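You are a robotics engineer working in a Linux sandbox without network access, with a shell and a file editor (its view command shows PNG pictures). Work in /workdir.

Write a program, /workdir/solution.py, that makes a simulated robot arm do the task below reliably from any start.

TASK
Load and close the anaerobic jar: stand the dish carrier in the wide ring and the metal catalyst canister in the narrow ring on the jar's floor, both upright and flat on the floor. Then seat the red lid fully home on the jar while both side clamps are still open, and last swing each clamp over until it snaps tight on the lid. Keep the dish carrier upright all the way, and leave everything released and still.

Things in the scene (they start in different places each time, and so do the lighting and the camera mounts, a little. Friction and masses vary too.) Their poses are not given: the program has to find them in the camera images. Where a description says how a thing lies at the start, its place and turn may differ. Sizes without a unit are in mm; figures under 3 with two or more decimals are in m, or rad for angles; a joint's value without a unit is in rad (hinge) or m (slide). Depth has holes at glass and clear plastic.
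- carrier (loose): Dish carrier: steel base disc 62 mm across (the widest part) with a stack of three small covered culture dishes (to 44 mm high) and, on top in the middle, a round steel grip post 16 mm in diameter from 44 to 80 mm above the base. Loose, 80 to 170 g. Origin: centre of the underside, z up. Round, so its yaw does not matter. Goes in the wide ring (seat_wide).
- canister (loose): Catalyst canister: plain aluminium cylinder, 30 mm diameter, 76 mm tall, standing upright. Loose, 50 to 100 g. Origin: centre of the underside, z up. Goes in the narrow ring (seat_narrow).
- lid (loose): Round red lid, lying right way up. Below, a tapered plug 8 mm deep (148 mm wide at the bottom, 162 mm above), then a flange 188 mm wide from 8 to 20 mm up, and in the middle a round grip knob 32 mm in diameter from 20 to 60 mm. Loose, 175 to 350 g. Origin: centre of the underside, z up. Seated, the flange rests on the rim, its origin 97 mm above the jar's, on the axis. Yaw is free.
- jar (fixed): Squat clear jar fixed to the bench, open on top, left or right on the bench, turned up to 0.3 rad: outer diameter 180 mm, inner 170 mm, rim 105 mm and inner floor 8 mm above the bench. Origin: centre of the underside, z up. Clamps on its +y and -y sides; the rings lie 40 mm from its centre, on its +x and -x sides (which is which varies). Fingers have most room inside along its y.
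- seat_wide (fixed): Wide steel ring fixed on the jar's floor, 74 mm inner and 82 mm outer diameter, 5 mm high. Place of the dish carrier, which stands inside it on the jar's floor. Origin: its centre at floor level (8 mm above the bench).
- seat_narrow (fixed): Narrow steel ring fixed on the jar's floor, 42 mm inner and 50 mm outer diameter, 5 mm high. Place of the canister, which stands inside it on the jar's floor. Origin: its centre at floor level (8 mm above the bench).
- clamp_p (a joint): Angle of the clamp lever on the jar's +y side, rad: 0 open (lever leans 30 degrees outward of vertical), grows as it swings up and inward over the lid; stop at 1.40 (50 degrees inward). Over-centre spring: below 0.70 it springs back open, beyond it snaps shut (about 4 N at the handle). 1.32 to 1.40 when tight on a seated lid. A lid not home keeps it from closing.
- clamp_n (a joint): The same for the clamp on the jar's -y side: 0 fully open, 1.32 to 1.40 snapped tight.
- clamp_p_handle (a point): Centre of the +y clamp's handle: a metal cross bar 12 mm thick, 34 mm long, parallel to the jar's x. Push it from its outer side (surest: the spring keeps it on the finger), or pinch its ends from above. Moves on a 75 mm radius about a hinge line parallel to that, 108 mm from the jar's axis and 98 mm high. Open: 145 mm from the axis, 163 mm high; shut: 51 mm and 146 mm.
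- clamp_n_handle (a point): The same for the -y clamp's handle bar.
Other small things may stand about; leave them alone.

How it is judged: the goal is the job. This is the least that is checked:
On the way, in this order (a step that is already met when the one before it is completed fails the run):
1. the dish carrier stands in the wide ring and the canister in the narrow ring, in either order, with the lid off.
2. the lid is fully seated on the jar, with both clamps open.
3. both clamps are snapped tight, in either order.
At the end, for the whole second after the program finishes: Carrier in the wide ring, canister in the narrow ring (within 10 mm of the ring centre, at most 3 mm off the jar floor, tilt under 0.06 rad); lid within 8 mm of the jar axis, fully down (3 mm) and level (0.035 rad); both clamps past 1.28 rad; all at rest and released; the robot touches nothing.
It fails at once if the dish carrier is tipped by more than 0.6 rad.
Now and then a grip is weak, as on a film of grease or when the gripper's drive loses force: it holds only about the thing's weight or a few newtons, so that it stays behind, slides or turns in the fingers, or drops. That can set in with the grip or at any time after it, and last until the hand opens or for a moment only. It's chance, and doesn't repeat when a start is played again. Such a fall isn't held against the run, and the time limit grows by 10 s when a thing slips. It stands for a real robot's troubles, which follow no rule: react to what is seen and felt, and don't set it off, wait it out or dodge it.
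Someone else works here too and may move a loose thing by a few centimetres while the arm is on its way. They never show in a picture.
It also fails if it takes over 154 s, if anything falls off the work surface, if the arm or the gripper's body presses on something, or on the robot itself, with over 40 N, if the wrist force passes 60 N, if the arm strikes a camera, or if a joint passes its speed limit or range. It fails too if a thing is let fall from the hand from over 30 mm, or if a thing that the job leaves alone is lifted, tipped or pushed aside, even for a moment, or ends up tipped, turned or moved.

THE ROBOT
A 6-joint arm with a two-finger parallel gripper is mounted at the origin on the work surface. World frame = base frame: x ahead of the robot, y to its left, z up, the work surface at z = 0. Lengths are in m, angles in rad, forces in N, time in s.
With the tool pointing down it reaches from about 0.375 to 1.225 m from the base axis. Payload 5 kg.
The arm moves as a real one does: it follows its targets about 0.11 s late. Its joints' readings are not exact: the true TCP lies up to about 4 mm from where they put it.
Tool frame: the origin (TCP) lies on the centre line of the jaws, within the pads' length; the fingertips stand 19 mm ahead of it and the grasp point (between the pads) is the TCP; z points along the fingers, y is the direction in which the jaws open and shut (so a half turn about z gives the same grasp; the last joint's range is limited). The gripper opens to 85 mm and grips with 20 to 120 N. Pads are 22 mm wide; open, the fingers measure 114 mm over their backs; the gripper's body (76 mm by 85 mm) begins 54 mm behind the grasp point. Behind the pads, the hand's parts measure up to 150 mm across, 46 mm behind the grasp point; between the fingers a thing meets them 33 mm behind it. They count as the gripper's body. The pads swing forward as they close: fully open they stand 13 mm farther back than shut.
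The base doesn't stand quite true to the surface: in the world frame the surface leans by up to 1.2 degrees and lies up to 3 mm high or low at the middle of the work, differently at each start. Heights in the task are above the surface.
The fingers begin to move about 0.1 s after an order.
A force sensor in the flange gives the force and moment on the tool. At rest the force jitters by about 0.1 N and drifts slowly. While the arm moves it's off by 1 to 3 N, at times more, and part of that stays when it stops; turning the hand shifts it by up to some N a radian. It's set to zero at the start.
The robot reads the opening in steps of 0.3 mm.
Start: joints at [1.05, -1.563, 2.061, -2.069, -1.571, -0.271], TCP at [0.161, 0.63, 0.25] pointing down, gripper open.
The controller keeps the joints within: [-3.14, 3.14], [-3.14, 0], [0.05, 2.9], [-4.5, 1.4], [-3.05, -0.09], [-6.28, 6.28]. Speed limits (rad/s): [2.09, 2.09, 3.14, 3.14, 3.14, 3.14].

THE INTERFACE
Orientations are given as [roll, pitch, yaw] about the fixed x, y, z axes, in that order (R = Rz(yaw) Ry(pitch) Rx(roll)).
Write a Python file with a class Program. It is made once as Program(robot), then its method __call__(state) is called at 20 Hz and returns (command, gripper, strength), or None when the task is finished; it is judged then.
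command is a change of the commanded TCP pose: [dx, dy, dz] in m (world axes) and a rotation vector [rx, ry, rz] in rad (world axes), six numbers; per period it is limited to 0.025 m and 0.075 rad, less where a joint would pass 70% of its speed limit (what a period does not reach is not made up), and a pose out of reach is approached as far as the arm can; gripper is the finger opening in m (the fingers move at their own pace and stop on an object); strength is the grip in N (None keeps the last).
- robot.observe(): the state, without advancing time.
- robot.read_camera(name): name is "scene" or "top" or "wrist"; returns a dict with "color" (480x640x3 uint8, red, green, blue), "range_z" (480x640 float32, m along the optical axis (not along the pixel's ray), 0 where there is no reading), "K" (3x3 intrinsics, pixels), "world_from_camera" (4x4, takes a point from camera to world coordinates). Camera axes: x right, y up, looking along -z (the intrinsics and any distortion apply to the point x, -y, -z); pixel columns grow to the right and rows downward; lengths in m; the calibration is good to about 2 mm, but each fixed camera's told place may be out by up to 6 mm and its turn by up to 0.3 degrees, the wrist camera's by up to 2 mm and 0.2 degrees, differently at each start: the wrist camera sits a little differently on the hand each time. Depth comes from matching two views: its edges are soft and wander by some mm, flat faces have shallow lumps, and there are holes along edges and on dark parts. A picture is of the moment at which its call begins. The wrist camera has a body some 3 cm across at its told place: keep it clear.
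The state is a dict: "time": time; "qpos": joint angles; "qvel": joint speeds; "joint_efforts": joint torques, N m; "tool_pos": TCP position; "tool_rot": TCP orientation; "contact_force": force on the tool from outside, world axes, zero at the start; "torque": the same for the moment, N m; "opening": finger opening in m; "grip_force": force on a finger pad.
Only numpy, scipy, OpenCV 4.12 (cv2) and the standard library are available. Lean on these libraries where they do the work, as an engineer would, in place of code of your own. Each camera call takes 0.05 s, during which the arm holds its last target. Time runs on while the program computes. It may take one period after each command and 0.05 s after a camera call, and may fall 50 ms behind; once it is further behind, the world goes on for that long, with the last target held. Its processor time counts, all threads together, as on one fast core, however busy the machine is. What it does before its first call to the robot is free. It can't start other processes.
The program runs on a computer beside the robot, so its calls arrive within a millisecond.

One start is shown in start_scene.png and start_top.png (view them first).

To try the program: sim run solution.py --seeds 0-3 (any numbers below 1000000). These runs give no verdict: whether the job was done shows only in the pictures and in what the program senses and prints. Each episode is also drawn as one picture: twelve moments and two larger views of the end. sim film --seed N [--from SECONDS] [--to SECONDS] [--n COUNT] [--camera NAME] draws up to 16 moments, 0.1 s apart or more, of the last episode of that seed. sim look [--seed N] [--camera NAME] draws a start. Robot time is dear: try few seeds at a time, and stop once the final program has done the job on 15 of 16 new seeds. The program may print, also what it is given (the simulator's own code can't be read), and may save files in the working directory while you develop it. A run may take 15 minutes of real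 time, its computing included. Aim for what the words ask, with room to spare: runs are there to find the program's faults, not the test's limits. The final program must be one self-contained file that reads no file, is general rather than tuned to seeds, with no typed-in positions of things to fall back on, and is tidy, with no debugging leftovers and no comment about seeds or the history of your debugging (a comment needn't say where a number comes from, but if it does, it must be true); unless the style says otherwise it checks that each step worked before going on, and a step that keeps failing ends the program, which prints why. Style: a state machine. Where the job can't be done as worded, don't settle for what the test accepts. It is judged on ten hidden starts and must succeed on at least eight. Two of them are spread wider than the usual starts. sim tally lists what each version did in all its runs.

View /workdir/start_scene.png

View /workdir/start_top.png

```bash
cd /workdir; ls -la; sim --help; sim run --help; sim film --help; sim look --help; nproc; python3 -c "import matplotlib; print(1)"
```

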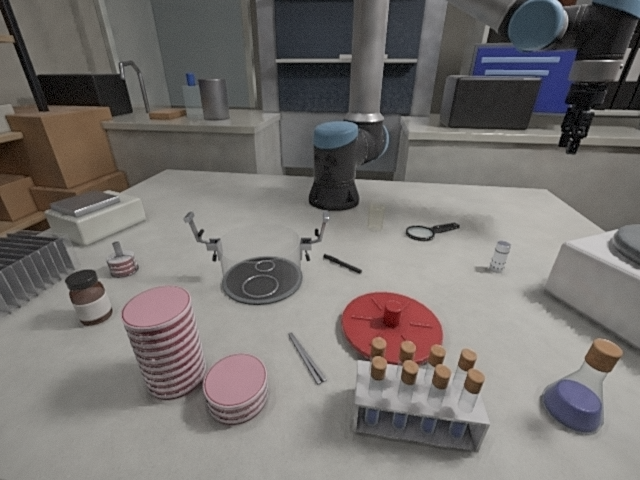

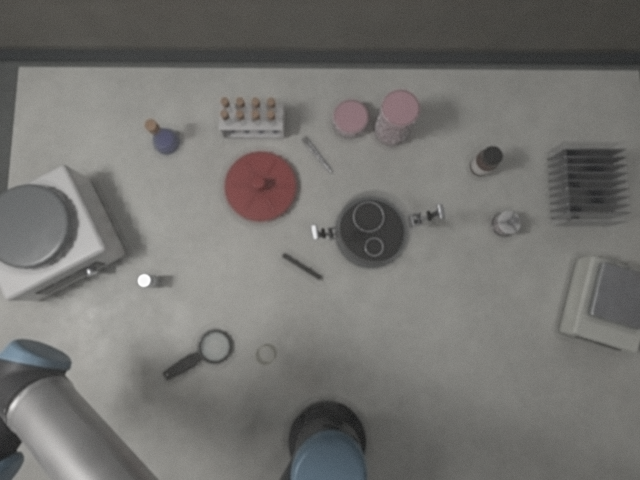

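```text
total 796
drwxr-xr-x  3 agent agent   4096 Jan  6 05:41 .
drwxr-xr-x 23 root  root    4096 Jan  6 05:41 ..
drwxr-xr-x  2 agent agent   4096 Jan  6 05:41 pics
-rw-r--r--  1 agent agent 432226 Jan  1  1970 start_scene.png
-rw-r--r--  1 agent agent 366856 Jan  1  1970 start_top.png
usage: sim [-h] {run,look,film,tally} ...

positional arguments:
  {run,look,film,tally}

options:
  -h, --help            show this help message and exit
usage: sim run [-h] [--seeds SEEDS] [--film] program

positional arguments:
  program

options:
  -h, --help     show this help message and exit
  --seeds SEEDS
  --film
usage: sim film [-h] [--seed SEED] [--from START] [--to STOP] [--n N]
                [--camera CAMERA]

options:
  -h, --help       show this help message and exit
  --seed SEED
  --from START
  --to STOP
  --n N
  --camera CAMERA
usage: sim look [-h] [--seed SEED] [--camera CAMERA]

options:
  -h, --help       show this help message and exit
  --seed SEED
  --camera CAMERA
4
Traceback (most recent call last):
  File "<string>", line 1, in <module>
    import matplotlib; print(1)
    ^^^^^^^^^^^^^^^^^
ModuleNotFoundError: No module named 'matplotlib'
```

```bash
cd /workdir; mkdir -p d; cat > dump.py <<'E'
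import numpy as np, pickle, os, time
class Program:
    def __init__(s, robot): s.r=robot
    def __call__(s, st):
        d={n:s.r.read_camera(n) for n in ("scene","top","wrist")}
        d['st']=st
        fn='/workdir/d/s_%d.pkl'%time.time_ns()
        pickle.dump(d,open(fn,'wb'))
        print(fn)
        return None
E
time sim run dump.py --seeds 0-7; ls d pics
```

```text
seed 0: ran (1.45 s)
  peaks (forces smoothed over 0.04 s; joint_speed as a share of its limit): {'wrist_N': 0.03, 'joint_speed': 0.0}
  printed:
    /workdir/d/s_1799214556516316768.pkl
seed 1: ran (1.45 s)
  peaks (forces smoothed over 0.04 s; joint_speed as a share of its limit): {'wrist_N': 0.05, 'joint_speed': 0.0}
  printed:
    /workdir/d/s_1799214556553324565.pkl
seed 2: ran (1.45 s)
  peaks (forces smoothed over 0.04 s; joint_speed as a share of its limit): {'wrist_N': 0.03, 'joint_speed': 0.0}
  printed:
    /workdir/d/s_1799214556536270832.pkl
seed 3: ran (1.45 s)
  peaks (forces smoothed over 0.04 s; joint_speed as a share of its limit): {'wrist_N': 0.02, 'joint_speed': 0.0}
  printed:
    /workdir/d/s_1799214556492603031.pkl
seed 4: ran (1.45 s)
  peaks (forces smoothed over 0.04 s; joint_speed as a share of its limit): {'wrist_N': 0.04, 'joint_speed': 0.0}
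  printed:
    /workdir/d/s_1799214561359540882.pkl
seed 5: ran (1.45 s)
  peaks (forces smoothed over 0.04 s; joint_speed as a share of its limit): {'wrist_N': 0.02, 'joint_speed': 0.0}
  printed:
    /workdir/d/s_1799214561284008188.pkl
seed 6: ran (1.45 s)
  peaks (forces smoothed over 0.04 s; joint_speed as a share of its limit): {'wrist_N': 0.03, 'joint_speed': 0.0}
  printed:
    /workdir/d/s_1799214561687441767.pkl
seed 7: ran (1.45 s)
  peaks (forces smoothed over 0.04 s; joint_speed as a share of its limit): {'wrist_N': 0.02, 'joint_speed': 0.0}
  printed:
    /workdir/d/s_1799214561585017794.pkl
8 run
d:
s_1799214556492603031.pkl
s_1799214556516316768.pkl
s_1799214556536270832.pkl
s_1799214556553324565.pkl
s_1799214561284008188.pkl
s_1799214561359540882.pkl
s_1799214561585017794.pkl
s_1799214561687441767.pkl

pics:

real	0m10.467s
user	0m0.023s
sys	0m0.004s
```

```bash
cd /workdir/d; mv s_1799214556516316768.pkl s0.pkl; mv s_1799214556553324565.pkl s1.pkl; mv s_1799214556536270832.pkl s2.pkl; mv s_1799214556492603031.pkl s3.pkl; mv s_1799214561359540882.pkl s4.pkl; mv s_1799214561284008188.pkl s5.pkl; mv s_1799214561687441767.pkl s6.pkl; mv s_1799214561585017794.pkl s7.pkl; cd ..
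cat > v.py <<'E'
import pickle,numpy as np,cv2
np.set_printoptions(precision=4,suppress=True)
D=[pickle.load(open(f'd/s{i}.pkl','rb')) for i in range(8)]
for d in D[:2]:
  print(d['st'])
  for n in('scene','top','wrist'):
    print(n,{k:v for k,v in d[n].items() if k not in('color','range_z')})
for n in('scene','top'):
  im=[d[n]['color'][...,::-1] for d in D]+[D[0]['wrist']['color'][...,::-1]]
  cv2.imwrite(f'{n}.png',np.vstack([np.hstack(im[i:i+3]) for i in(0,3,6)]))
E
python3 v.py
```

View /workdir/top.png

View /workdir/scene.png

```text
{'time': 0.0, 'qpos': array([ 1.05  , -1.5633,  2.0612, -2.0688, -1.5708, -0.271 ]), 'qvel': array([ 0.0005, -0.0001, -0.    , -0.0011,  0.0004, -0.0001]), 'joint_efforts': array([  0.0507, -42.8537, -41.2464,  -4.1143,  -0.0207,   0.0022]), 'tool_pos': array([0.1607, 0.6298, 0.2503]), 'tool_rot': array([ 3.1416, -0.0001,  1.321 ]), 'contact_force': array([0., 0., 0.]), 'torque': array([-0.    , -0.0004,  0.0003]), 'grip_force': 0.0, 'opening': 0.085408}
scene {'K': array([[318.4908,   0.    , 313.261 ],
       [  0.    , 318.4908, 234.9107],
       [  0.    ,   0.    ,   1.    ]]), 'world_from_camera': array([[-0.1377, -0.4996,  0.8553,  1.0851],
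       [ 0.9903, -0.0854,  0.1096,  0.0957],
       [ 0.0183,  0.8621,  0.5065,  0.4723],
       [ 0.    ,  0.    ,  0.    ,  1.    ]])}
top {'K': array([[485.0932,   0.    , 320.6359],
       [  0.    , 485.0932, 240.845 ],
       [  0.    ,   0.    ,   1.    ]]), 'world_from_camera': array([[-0.0073,  0.9903, -0.1384,  0.3323],
       [-0.9999, -0.0085, -0.0081, -0.0054],
       [-0.0092,  0.1384,  0.9903,  1.2501],
       [ 0.    ,  0.    ,  0.    ,  1.    ]])}
wrist {'K': array([[457.6766,   0.    , 324.0257],
       [  0.    , 457.6766, 240.9859],
       [  0.    ,   0.    ,   1.    ]]), 'world_from_camera': array([[ 0.9688,  0.237 ,  0.0726,  0.1575],
       [-0.2479,  0.9255,  0.2864,  0.7091],
       [ 0.0006, -0.2954,  0.9554,  0.3744],
       [ 0.    ,  0.    ,  0.    ,  1.    ]])}
{'time': 0.0, 'qpos': array([ 1.05  , -1.5633,  2.0612, -2.0688, -1.5708, -0.271 ]), 'qvel': array([-0.0003,  0.0002, -0.0008,  0.0001,  0.0007,  0.0008]), 'joint_efforts': array([ -0.9086, -41.4611, -41.6581,  -4.1511,  -0.0309,   0.0052]), 'tool_pos': array([0.1607, 0.6298, 0.2503]), 'tool_rot': array([ 3.1416, -0.0001,  1.321 ]), 'contact_force': array([0., 0., 0.]), 'torque': array([0.0051, 0.0034, 0.0019]), 'grip_force': 0.0, 'opening': 0.085408}
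scene {'K': array([[318.4908,   0.    , 313.261 ],
       [  0.    , 318.4908, 234.9107],
       [  0.    ,   0.    ,   1.    ]]), 'world_from_camera': array([[-0.0873, -0.4538,  0.8868,  1.0947],
       [ 0.9961, -0.0477,  0.0736,  0.08  ],
       [ 0.0089,  0.8898,  0.4562,  0.4202],
       [ 0.    ,  0.    ,  0.    ,  1.    ]])}
top {'K': array([[485.0932,   0.    , 320.6359],
       [  0.    , 485.0932, 240.845 ],
       [  0.    ,   0.    ,   1.    ]]), 'world_from_camera': array([[-0.02  ,  0.9911, -0.1312,  0.3354],
       [-0.9998, -0.0201,  0.0004,  0.0205],
       [-0.0022,  0.1312,  0.9914,  1.2711],
       [ 0.    ,  0.    ,  0.    ,  1.    ]])}
wrist {'K': array([[457.6766,   0.    , 324.0257],
       [  0.    , 457.6766, 240.9859],
       [  0.    ,   0.    ,   1.    ]]), 'world_from_camera': array([[ 0.9688,  0.237 ,  0.0726,  0.1575],
       [-0.2479,  0.9255,  0.2864,  0.7091],
       [ 0.0006, -0.2954,  0.9554,  0.3744],
       [ 0.    ,  0.    ,  0.    ,  1.    ]])}
```

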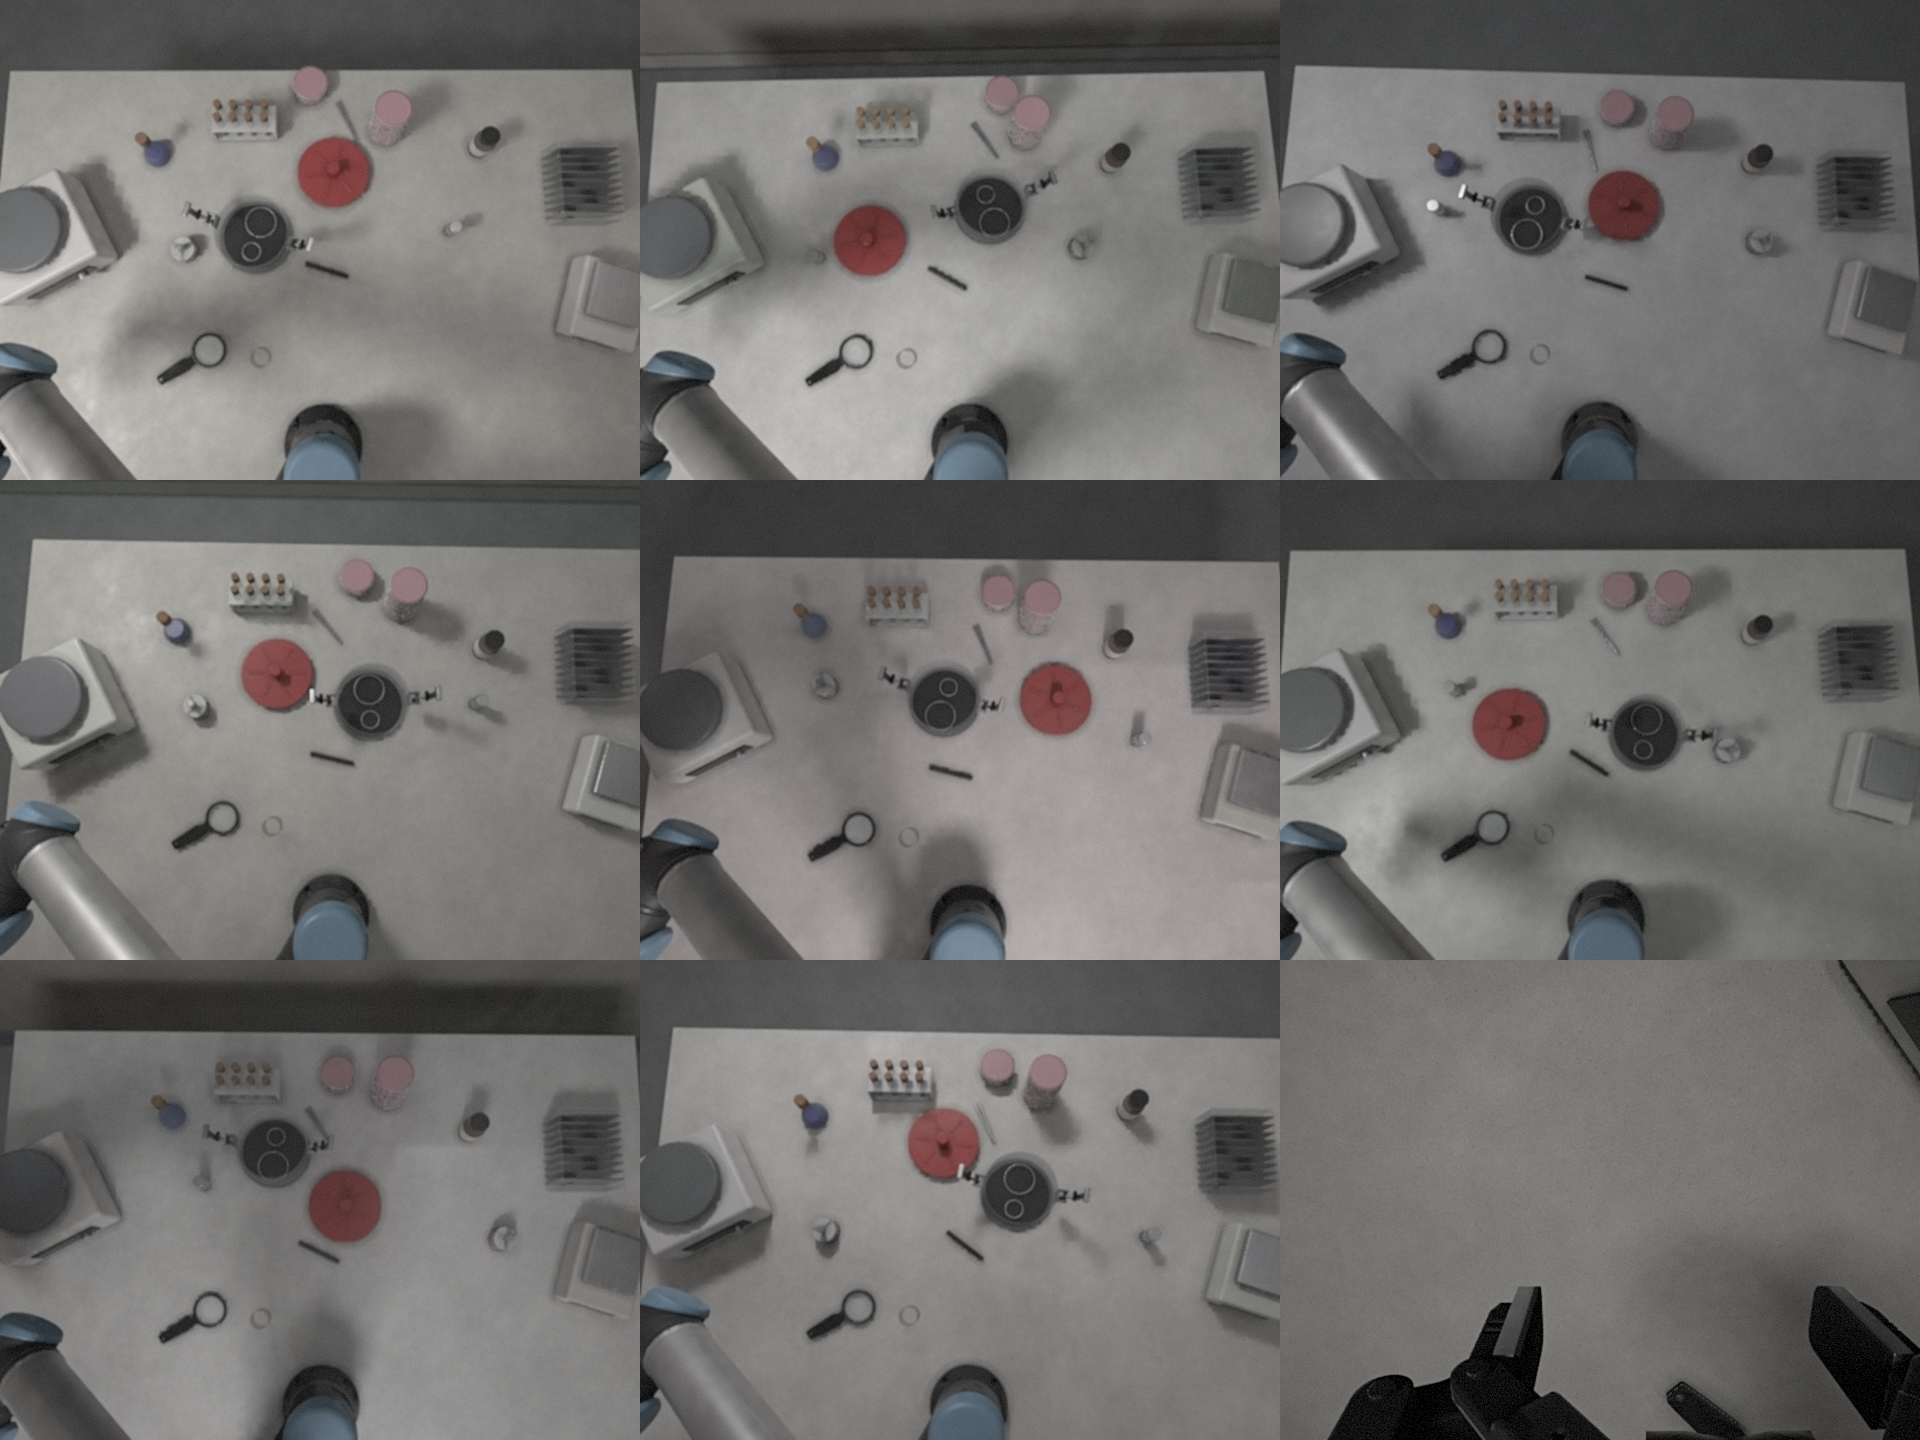

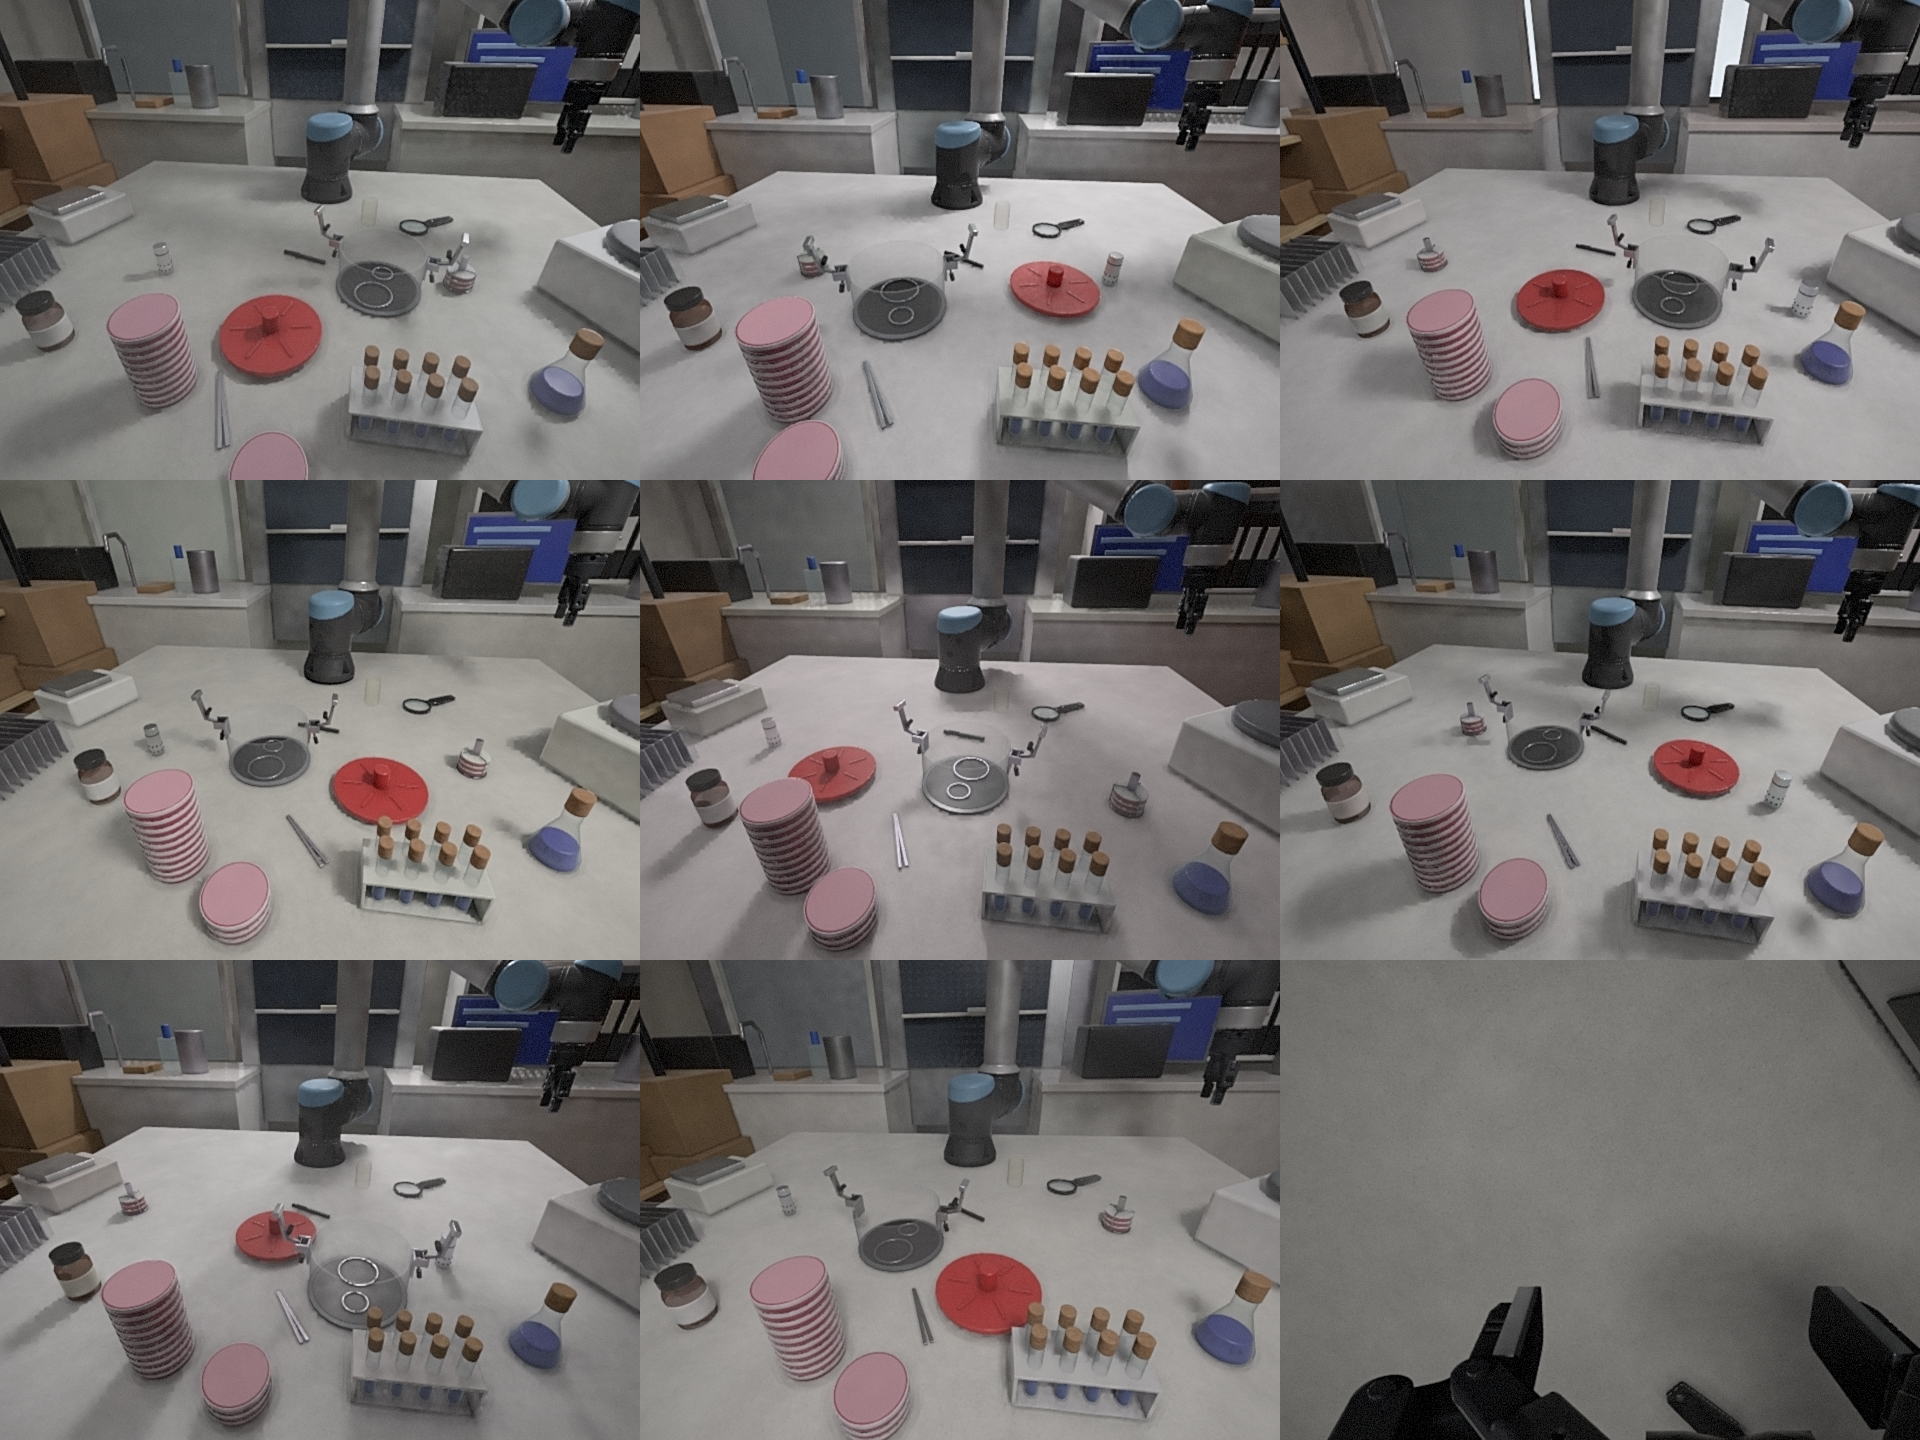

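```bash
cd /workdir; cat > u.py <<'E'
import pickle,numpy as np,cv2
np.set_printoptions(precision=4,suppress=True,linewidth=160)
def cloud(c):
    z=c['range_z'];K=c['K'];v,u=np.mgrid[:480,:640]
    P=np.stack([(u-K[0,2])/K[0,0]*z,-(v-K[1,2])/K[1,1]*z,-z],-1)
    T=c['world_from_camera'];return P@T[:3,:3].T+T[:3,3],z>0
def plane(P,ok):
    Q=P[ok];Q=Q[(abs(Q[:,2])<.03)&(Q[:,0]>.2)&(Q[:,0]<.9)&(abs(Q[:,1])<.9)][::5]
    m=np.ones(len(Q),bool)
    for t in(.02,.01,.006,.004):
        A=np.c_[Q[:,:2],np.ones(len(Q))];c=np.linalg.lstsq(A[m],Q[m,2],rcond=None)[0];r=Q[:,2]-A@c;m=abs(r)<t
    return c,r[abs(r)<.01].std()
def hm(c,pl=None,hi=.18):
    P,ok=cloud(c)
    if pl is None:
        pl,s=plane(P,ok);print(pl,pl@[.55,0,1],s)
    h=P[...,2]-P[...,0]*pl[0]-P[...,1]*pl[1]-pl[2]
    im=cv2.applyColorMap(np.clip((h+.01)/hi*255,0,255).astype('u1'),cv2.COLORMAP_TURBO);im[~ok]=255
    return im
E
cat > v.py <<'E'
from u import *
D=[pickle.load(open(f'd/s{i}.pkl','rb')) for i in range(8)]
im=[cv2.resize(hm(d['top'])[60:380,100:580],None,fx=2,fy=2,interpolation=0) for d in [D[0],D[2],D[5],D[7]]]
cv2.imwrite('a.png',np.vstack([np.hstack(im[:2]),np.hstack(im[2:])]))
im=[cv2.resize(hm(d['scene'])[140:460,80:560],None,fx=2,fy=2,interpolation=0) for d in [D[0],D[2],D[5],D[7]]]
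cv2.imwrite('b.png',np.vstack([np.hstack(im[:2]),np.hstack(im[2:])]))
E
python3 v.py
```

View /workdir/a.png

View /workdir/b.png

```text
[-0.0008  0.0127  0.0029] 0.002442207637427323 0.002985463624543317
[ 0.006   0.0145 -0.0004] 0.0029513875698472074 0.0030672962150781443
[-0.0011  0.0177 -0.0039] -0.0044806116934121175 0.003052770982354797
[ 0.0128  0.0151 -0.0054] 0.0016269070139979915 0.0029867932365818784
[-0.006   0.0146  0.0117] 0.008440311331793276 0.0016231965885091753
[ 0.0029  0.0191 -0.0063] -0.004683823077362878 0.0016680642703799757
[-0.0039  0.0153  0.0025] 0.0003265906228792927 0.0015774266101846693
[ 0.0049  0.0171 -0.0005] 0.002234930450903541 0.0016073422655826656
```

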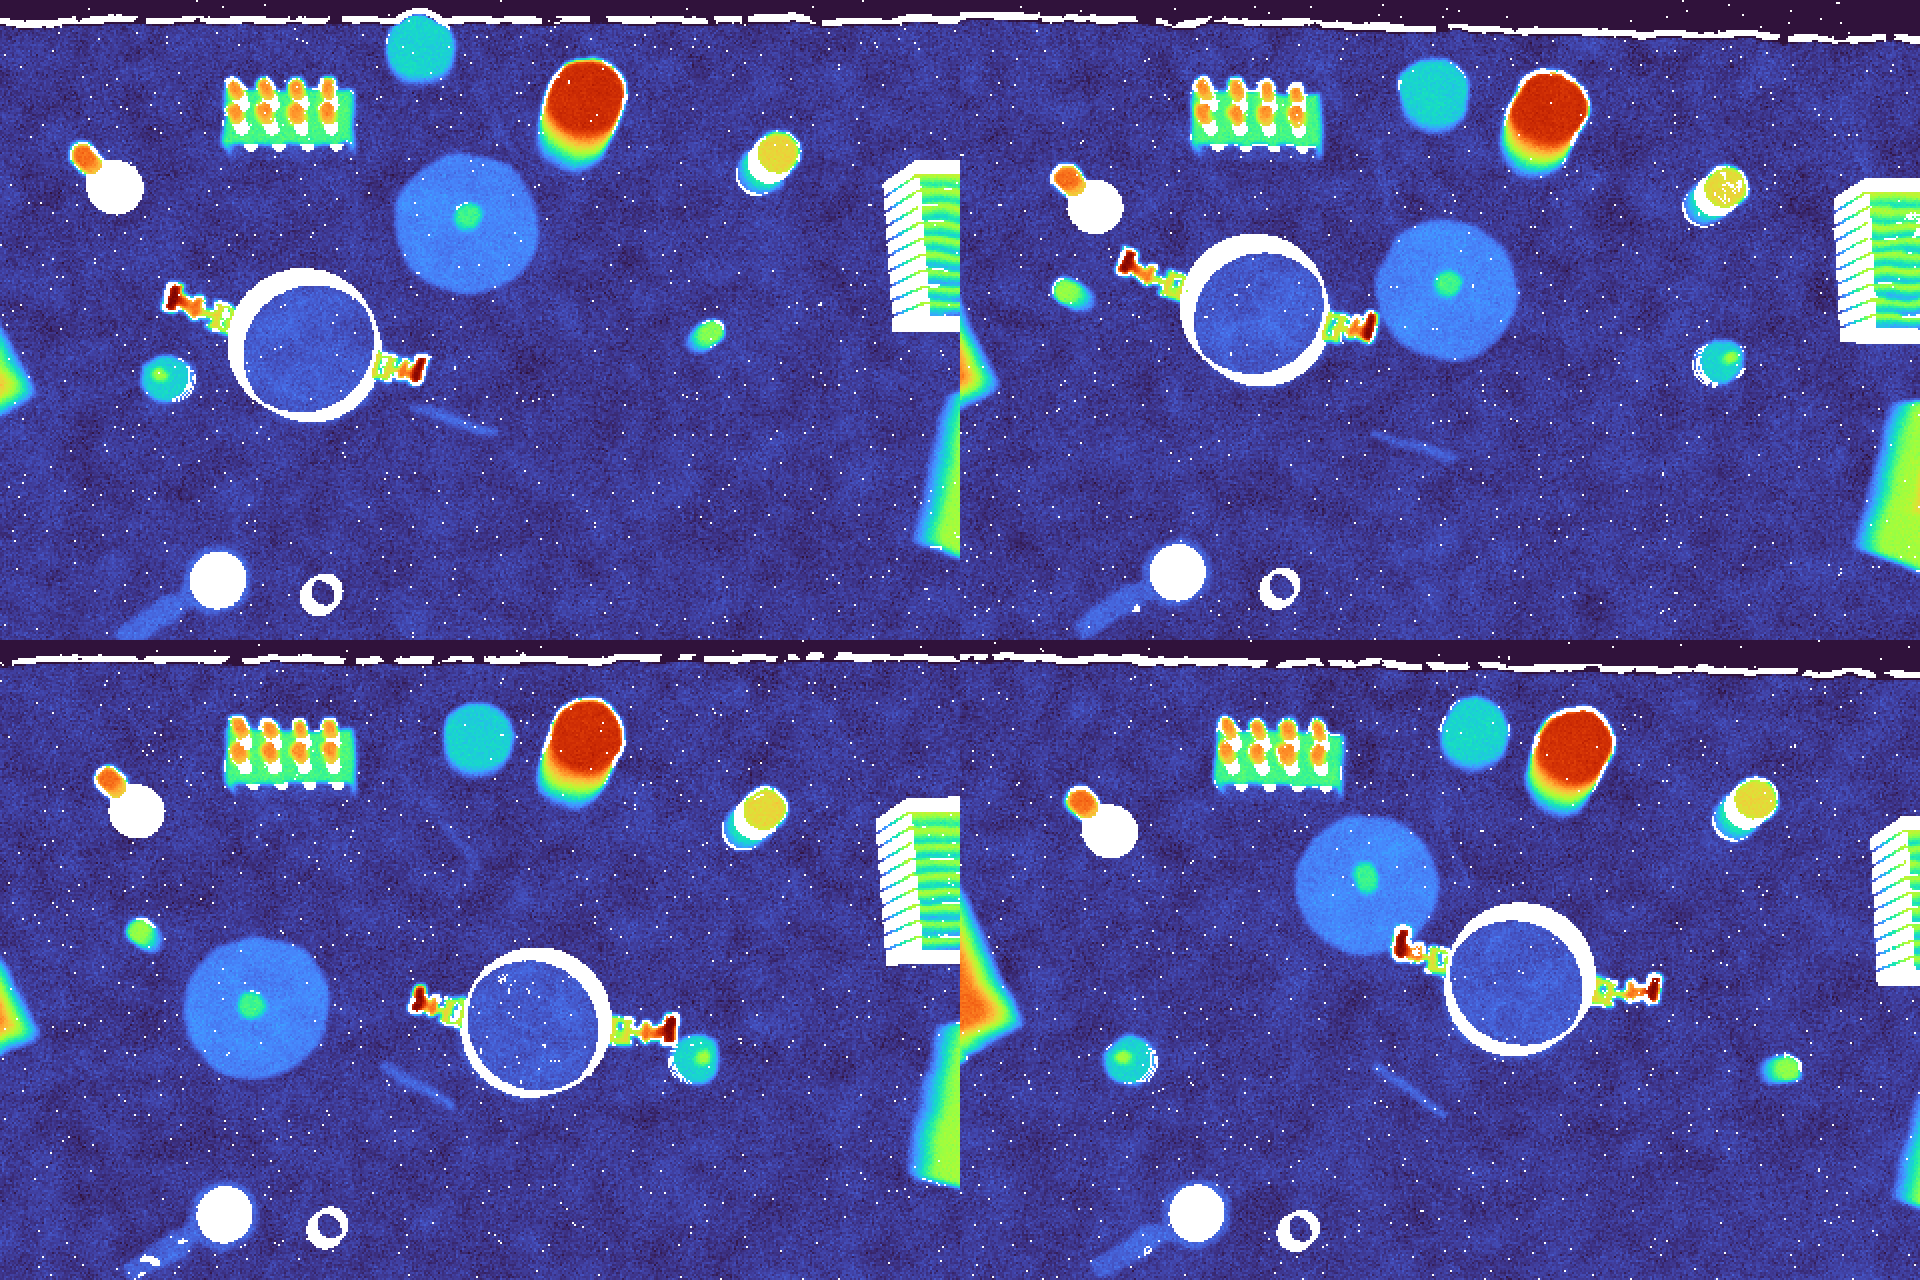

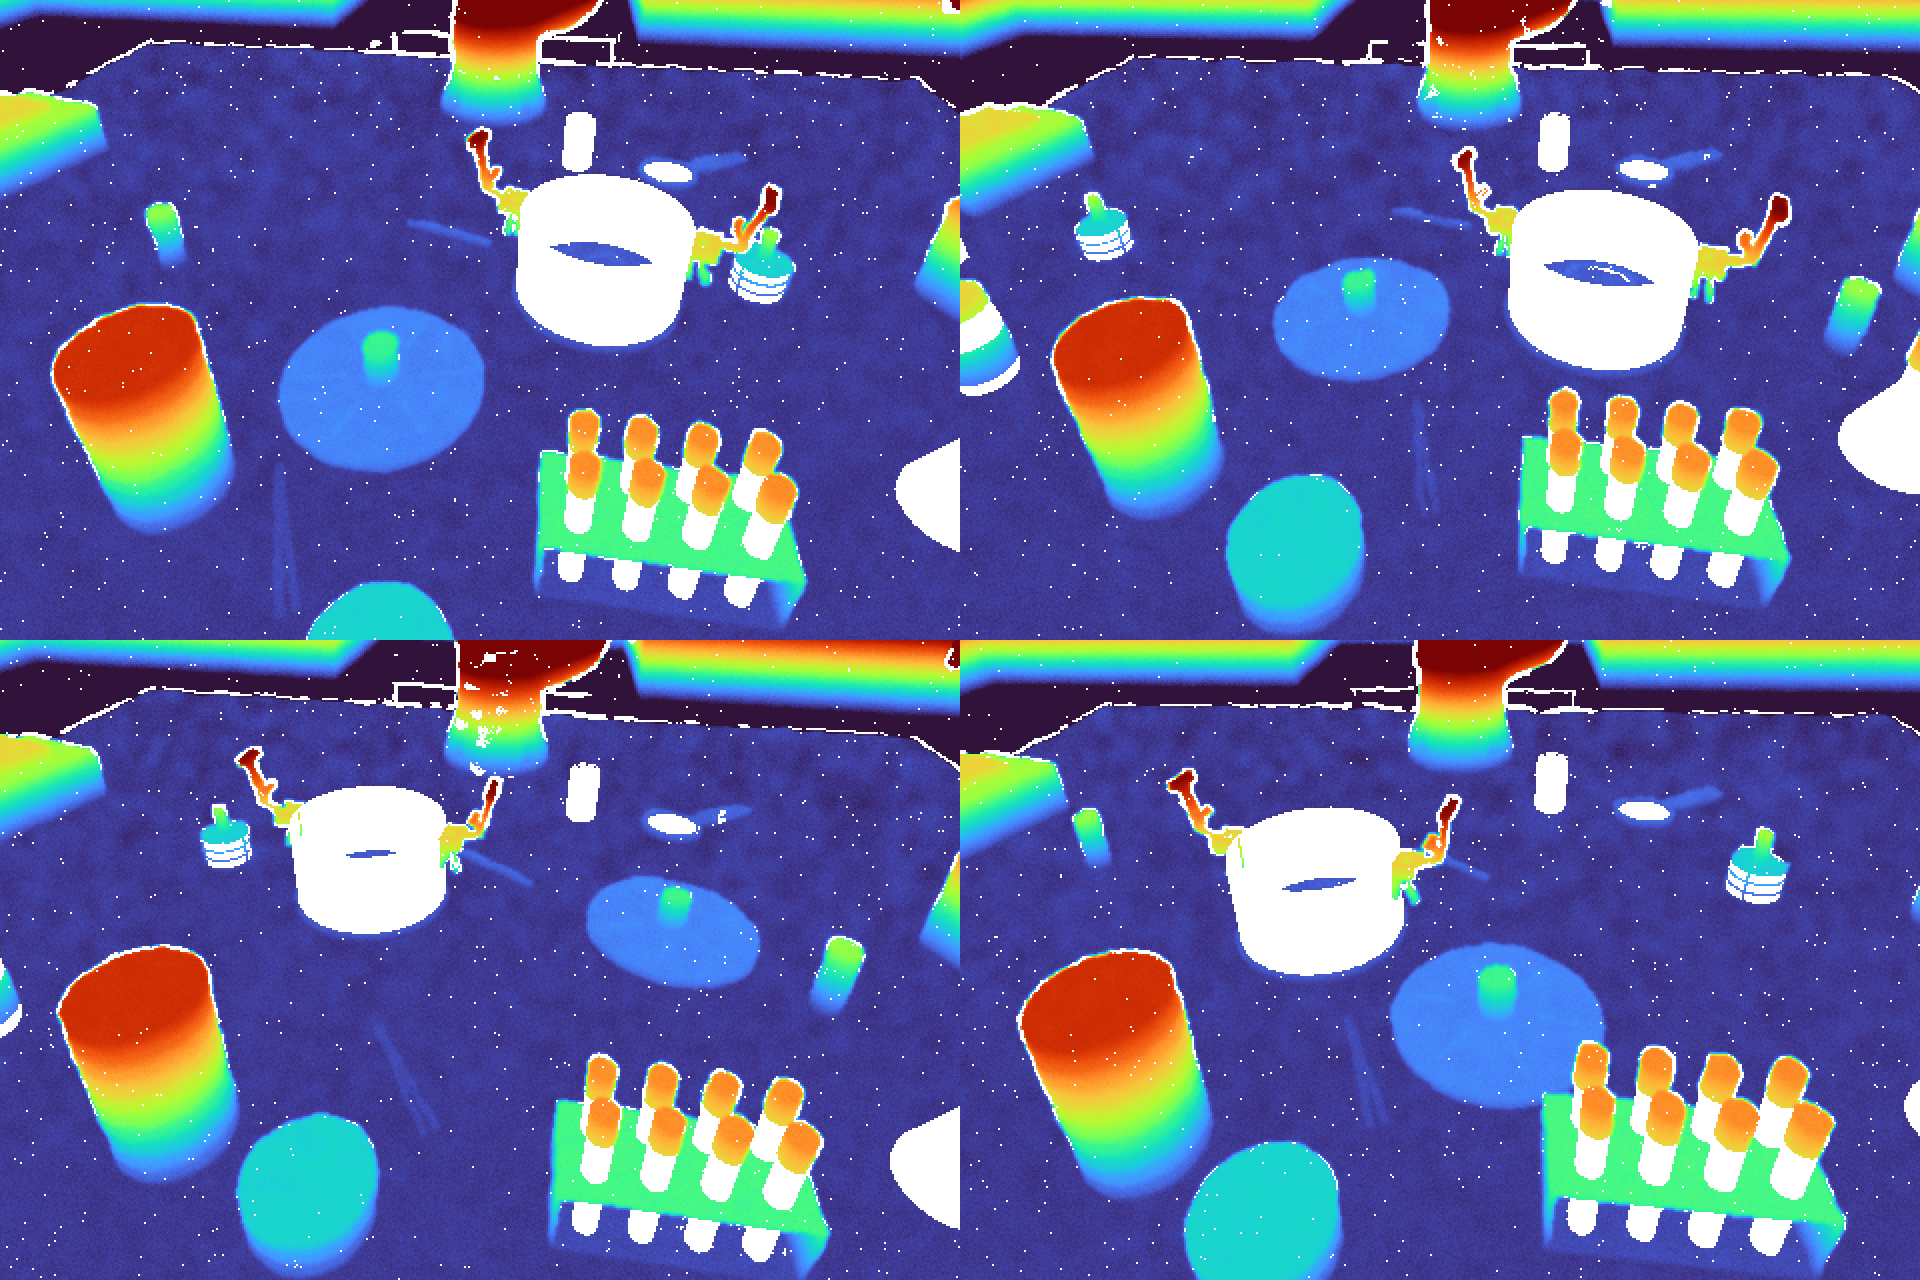

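```bash
cd /workdir; cat > coarse.py <<'E'
import numpy as np, cv2, itertools
from scipy import ndimage
from scipy.spatial import cKDTree
def cloud(c):
    z=c['range_z'];K=c['K'];v,u=np.mgrid[:480,:640]
    P=np.stack([(u-K[0,2])/K[0,0]*z,-(v-K[1,2])/K[1,1]*z,-z],-1)
    T=c['world_from_camera'];return P@T[:3,:3].T+T[:3,3],z>0
def plane(P,ok):
    Q=P[ok];Q=Q[(abs(Q[:,2])<.03)&(Q[:,0]>.2)&(Q[:,0]<.9)&(abs(Q[:,1])<.9)][::5]
    m=np.ones(len(Q),bool)
    for t in(.02,.01,.006,.004):
        A=np.c_[Q[:,:2],np.ones(len(Q))];c=np.linalg.lstsq(A[m],Q[m,2],rcond=None)[0];r=Q[:,2]-A@c;m=abs(r)<t
    return c
def segd(p,prof):
    a=np.array(prof[:-1]);b=np.array(prof[1:]);d=b-a
    t=np.clip(((p[:,None]-a)*d).sum(-1)/(d*d).sum(-1),0,1)
    return np.linalg.norm(p[:,None]-a-t[...,None]*d,axis=-1).min(1)
PROF={'carrier':[(0,.08),(.008,.08),(.008,.044),(.03,.044),(.031,0),(.1,0)],'canister':[(0,.076),(.015,.076),(.015,0),(.1,0)]}
def coarse(c,verbose=False):
    P,ok=cloud(c);pl=plane(P,ok);P[...,2]-=P[...,0]*pl[0]+P[...,1]*pl[1]+pl[2];h=np.where(ok,P[...,2],-1)
    out={}
    def blobs(m,n0=3):
        L,n=ndimage.label(m);return [P[L==i+1] for i in range(n) if (L==i+1).sum()>=n0]
    hs=[b.mean(0) for b in blobs((h>.15)&(h<.19)) if np.ptp(b[:,:2],axis=0).max()<.06]
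    a,b=min(itertools.combinations(hs,2),key=lambda p:abs(np.linalg.norm(p[0]-p[1])-.29))
    if a[1]<b[1]:a,b=b,a
    out['jar']=(a+b)[:2]/2;out['yaw']=np.arctan2(-(a-b)[0],(a-b)[1])
    col=c['color'].astype(float);red=(col[...,0]>1.7*col[...,1])&(h>.01)&(h<.07)
    out['lid']=max(blobs(red),key=len).mean(0)[:2]
    Q=P[ok]
    for n,prof in PROF.items():
        sc=[]
        for bb in blobs((h>.06)&(h<.1)):
            if np.ptp(bb[:,:2],axis=0).max()>.05: continue
            cc=bb[:,:2].mean(0);r=np.linalg.norm(Q[:,:2]-cc,axis=1);m=(r<.045)
            d=segd(np.c_[r[m],Q[m,2]],prof);up=Q[m,2]>.015
            sc.append((round(np.minimum(d[up],.02).mean()*1e3,1),round(np.minimum(d,.02).mean()*1e3,1),len(bb),cc))
        sc.sort(key=lambda s:s[0]+s[1]);out[n]=sc[0][3]
        if verbose:print(n,[(float(s[0]),float(s[1]),s[2]) for s in sc[:4]])
    if verbose:print(len(hs),np.linalg.norm(a-b),out, [min(np.linalg.norm(out[n]-x[:2]) for x in (a,b)).round(3) for n in('carrier','canister','lid')])
    return out,pl
E
cat > v.py <<'E'
from u import *
from coarse import *
for i in range(8): coarse(pickle.load(open(f'd/s{i}.pkl','rb'))['top'],True)
E
python3 v.py
cat coarse.py > ex.py; cat >> ex.py <<'E'
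import pickle
from scipy.spatial.transform import Rotation as R
class Program:
    def __init__(s,r): s.r=r;s.g=s.run();s.log=[];s.fr=[];s.op=.085
    def __call__(s,st):
        s.st=st
        c=next(s.g,None)
        if c is None:
            pickle.dump((s.o,s.pl,s.fr,s.log),open('/workdir/d/e_%d.pkl'%(s.o['jar'][0]*1000),'wb'));print(s.o);return None
        s.log.append((st,s.p.copy()));return c,s.op,60
    def move(s,p,yaw,v=.3):
        p0=s.p.copy();y0=s.yaw;T=max(1.57*np.linalg.norm(p-p0)/v,1.57*abs(yaw-y0)/1.1,.5);n=int(T*20)+1
        for i in range(1,n+1):
            f=.5-.5*np.cos(np.pi*i/n);q=p0+f*(p-p0);y=y0+f*(yaw-y0);c=np.r_[q-s.p,0,0,y-s.yaw];s.p=q;s.yaw=y;yield c
        for i in range(8): yield np.zeros(6)
    def snap(s,n): s.fr.append((n,s.r.observe(),s.r.read_camera('wrist')))
    def run(s):
        s.p=s.st['tool_pos'].copy();s.yaw=s.st['tool_rot'][2]
        t=s.r.read_camera('top');s.o,s.pl=coarse(t);o=s.o
        s.fr.append(('top',s.st,t));s.fr.append(('top',s.st,s.r.read_camera('top')))
        at=lambda xy,h:np.r_[xy,h+s.pl@np.r_[xy,1]]
        for n,hs in(('canister',(.21,.115,.06)),('jar',(.21,.15)),('lid',(.21,.1,.047)),('carrier',(.21,.12,.07))):
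            for h in hs:
                yield from s.move(at(o[n],h),o['yaw']);s.snap(n)
            if n=='jar':
                yield from s.move(at(o[n],.21),o['yaw']);s.snap(n)
                yield from s.move(at(o[n],.21),o['yaw']+np.pi);s.snap(n)
            else:
                s.op=0
                for i in range(25): yield np.zeros(6)
                s.snap(n)
                yield from s.move(at(o[n],h+.02),o['yaw']);s.snap(n)
                yield from s.move(at(o[n],h+.001),o['yaw']);s.op=.085
                for i in range(20): yield np.zeros(6)
            yield from s.move(at(o[n],.21),o['yaw'])
E
```

```text
carrier [(2.5, 2.4, 40), (6.0, 4.6, 108), (6.9, 6.9, 42), (9.1, 8.9, 6)]
canister [(3.2, 2.5, 108), (7.9, 5.7, 40), (14.9, 6.5, 4), (14.4, 7.3, 95)]
33 0.2902971972992353 {'jar': array([0.5178, 0.1697]), 'yaw': np.float64(-0.29553298737373157), 'lid': array([ 0.6849, -0.029 ]), 'carrier': array([0.4843, 0.3493]), 'canister': array([ 0.5308, -0.3253])} [np.float64(0.086), np.float64(0.36), np.float64(0.218)]
carrier [(2.3, 2.4, 38), (5.6, 5.0, 113), (6.5, 6.5, 3), (6.9, 7.0, 4)]
canister [(3.7, 2.8, 113), (8.1, 6.1, 38), (15.1, 6.1, 11), (13.3, 7.9, 56)]
26 0.2870213994847033 {'jar': array([ 0.5921, -0.0598]), 'yaw': np.float64(0.2759453282742055), 'lid': array([0.5079, 0.258 ]), 'carrier': array([ 0.4823, -0.2945]), 'canister': array([0.4685, 0.3907])} [np.float64(0.177), np.float64(0.324), np.float64(0.185)]
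carrier [(2.5, 2.4, 36), (6.1, 4.9, 120), (6.6, 6.7, 4), (6.8, 6.8, 44)]
canister [(3.3, 2.5, 120), (7.5, 5.1, 36), (13.2, 7.5, 106), (14.5, 8.1, 12)]
32 0.2910696349716955 {'jar': array([0.5617, 0.1859]), 'yaw': np.float64(-0.24799929184331312), 'lid': array([ 0.603 , -0.0532]), 'carrier': array([ 0.5127, -0.4088]), 'canister': array([0.5803, 0.4241])} [np.float64(0.454), np.float64(0.099), np.float64(0.125)]
carrier [(2.3, 2.5, 41), (5.6, 5.1, 92), (6.7, 6.7, 3), (7.3, 7.3, 3)]
canister [(4.8, 3.0, 92), (8.2, 5.9, 41), (15.2, 5.8, 9), (14.6, 6.6, 4)]
32 0.29006639412975227 {'jar': array([ 0.6763, -0.2206]), 'yaw': np.float64(-1.4309715378799113), 'lid': array([0.5984, 0.1352]), 'carrier': array([0.509 , 0.3555]), 'canister': array([ 0.5336, -0.3665])} [np.float64(0.597), np.float64(0.126), np.float64(0.382)]
carrier [(2.4, 2.4, 46), (6.0, 5.0, 99), (6.6, 6.6, 4), (6.6, 6.6, 6)]
canister [(4.0, 2.7, 99), (8.0, 5.8, 46), (13.7, 8.1, 4), (13.5, 8.3, 103)]
34 0.29032564262376365 {'jar': array([ 0.6635, -0.1156]), 'yaw': np.float64(1.2377802191602307), 'lid': array([ 0.5646, -0.2221]), 'carrier': array([0.5985, 0.3881]), 'canister': array([ 0.4607, -0.4305])} [np.float64(0.462), np.float64(0.368), np.float64(0.159)]
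carrier [(2.3, 2.5, 45), (6.0, 5.1, 110), (6.6, 6.6, 29), (7.3, 7.3, 9)]
canister [(4.2, 2.9, 110), (8.1, 6.3, 45), (13.8, 7.5, 94), (15.1, 8.4, 11)]
22 0.2884411474768903 {'jar': array([ 0.4578, -0.109 ]), 'yaw': np.float64(-0.13311439112046491), 'lid': array([0.4892, 0.2432]), 'carrier': array([ 0.4129, -0.3142]), 'canister': array([0.5793, 0.3806])} [np.float64(0.067), np.float64(0.361), np.float64(0.21)]
carrier [(2.6, 2.5, 58), (5.8, 4.5, 101), (6.6, 6.6, 8), (6.9, 6.9, 3)]
canister [(3.2, 2.5, 101), (8.5, 6.3, 58), (12.8, 8.2, 89), (14.6, 8.5, 107)]
25 0.29105667102684807 {'jar': array([0.6396, 0.1271]), 'yaw': np.float64(-0.06580245432164426), 'lid': array([ 0.4953, -0.0323]), 'carrier': array([ 0.4156, -0.4615]), 'canister': array([0.5466, 0.3073])} [np.float64(0.492), np.float64(0.108), np.float64(0.135)]
carrier [(2.5, 2.6, 46), (5.7, 5.2, 115), (6.7, 6.7, 10), (7.1, 7.1, 12)]
canister [(3.3, 2.6, 115), (8.2, 5.8, 46), (14.0, 7.5, 86), (15.0, 6.9, 7)]
15 0.2903910807577555 {'jar': array([ 0.5223, -0.1152]), 'yaw': np.float64(-0.15740044474124892), 'lid': array([0.631 , 0.0794]), 'carrier': array([0.4138, 0.3685]), 'canister': array([ 0.4229, -0.4394])} [np.float64(0.365), np.float64(0.196), np.float64(0.1)]
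```

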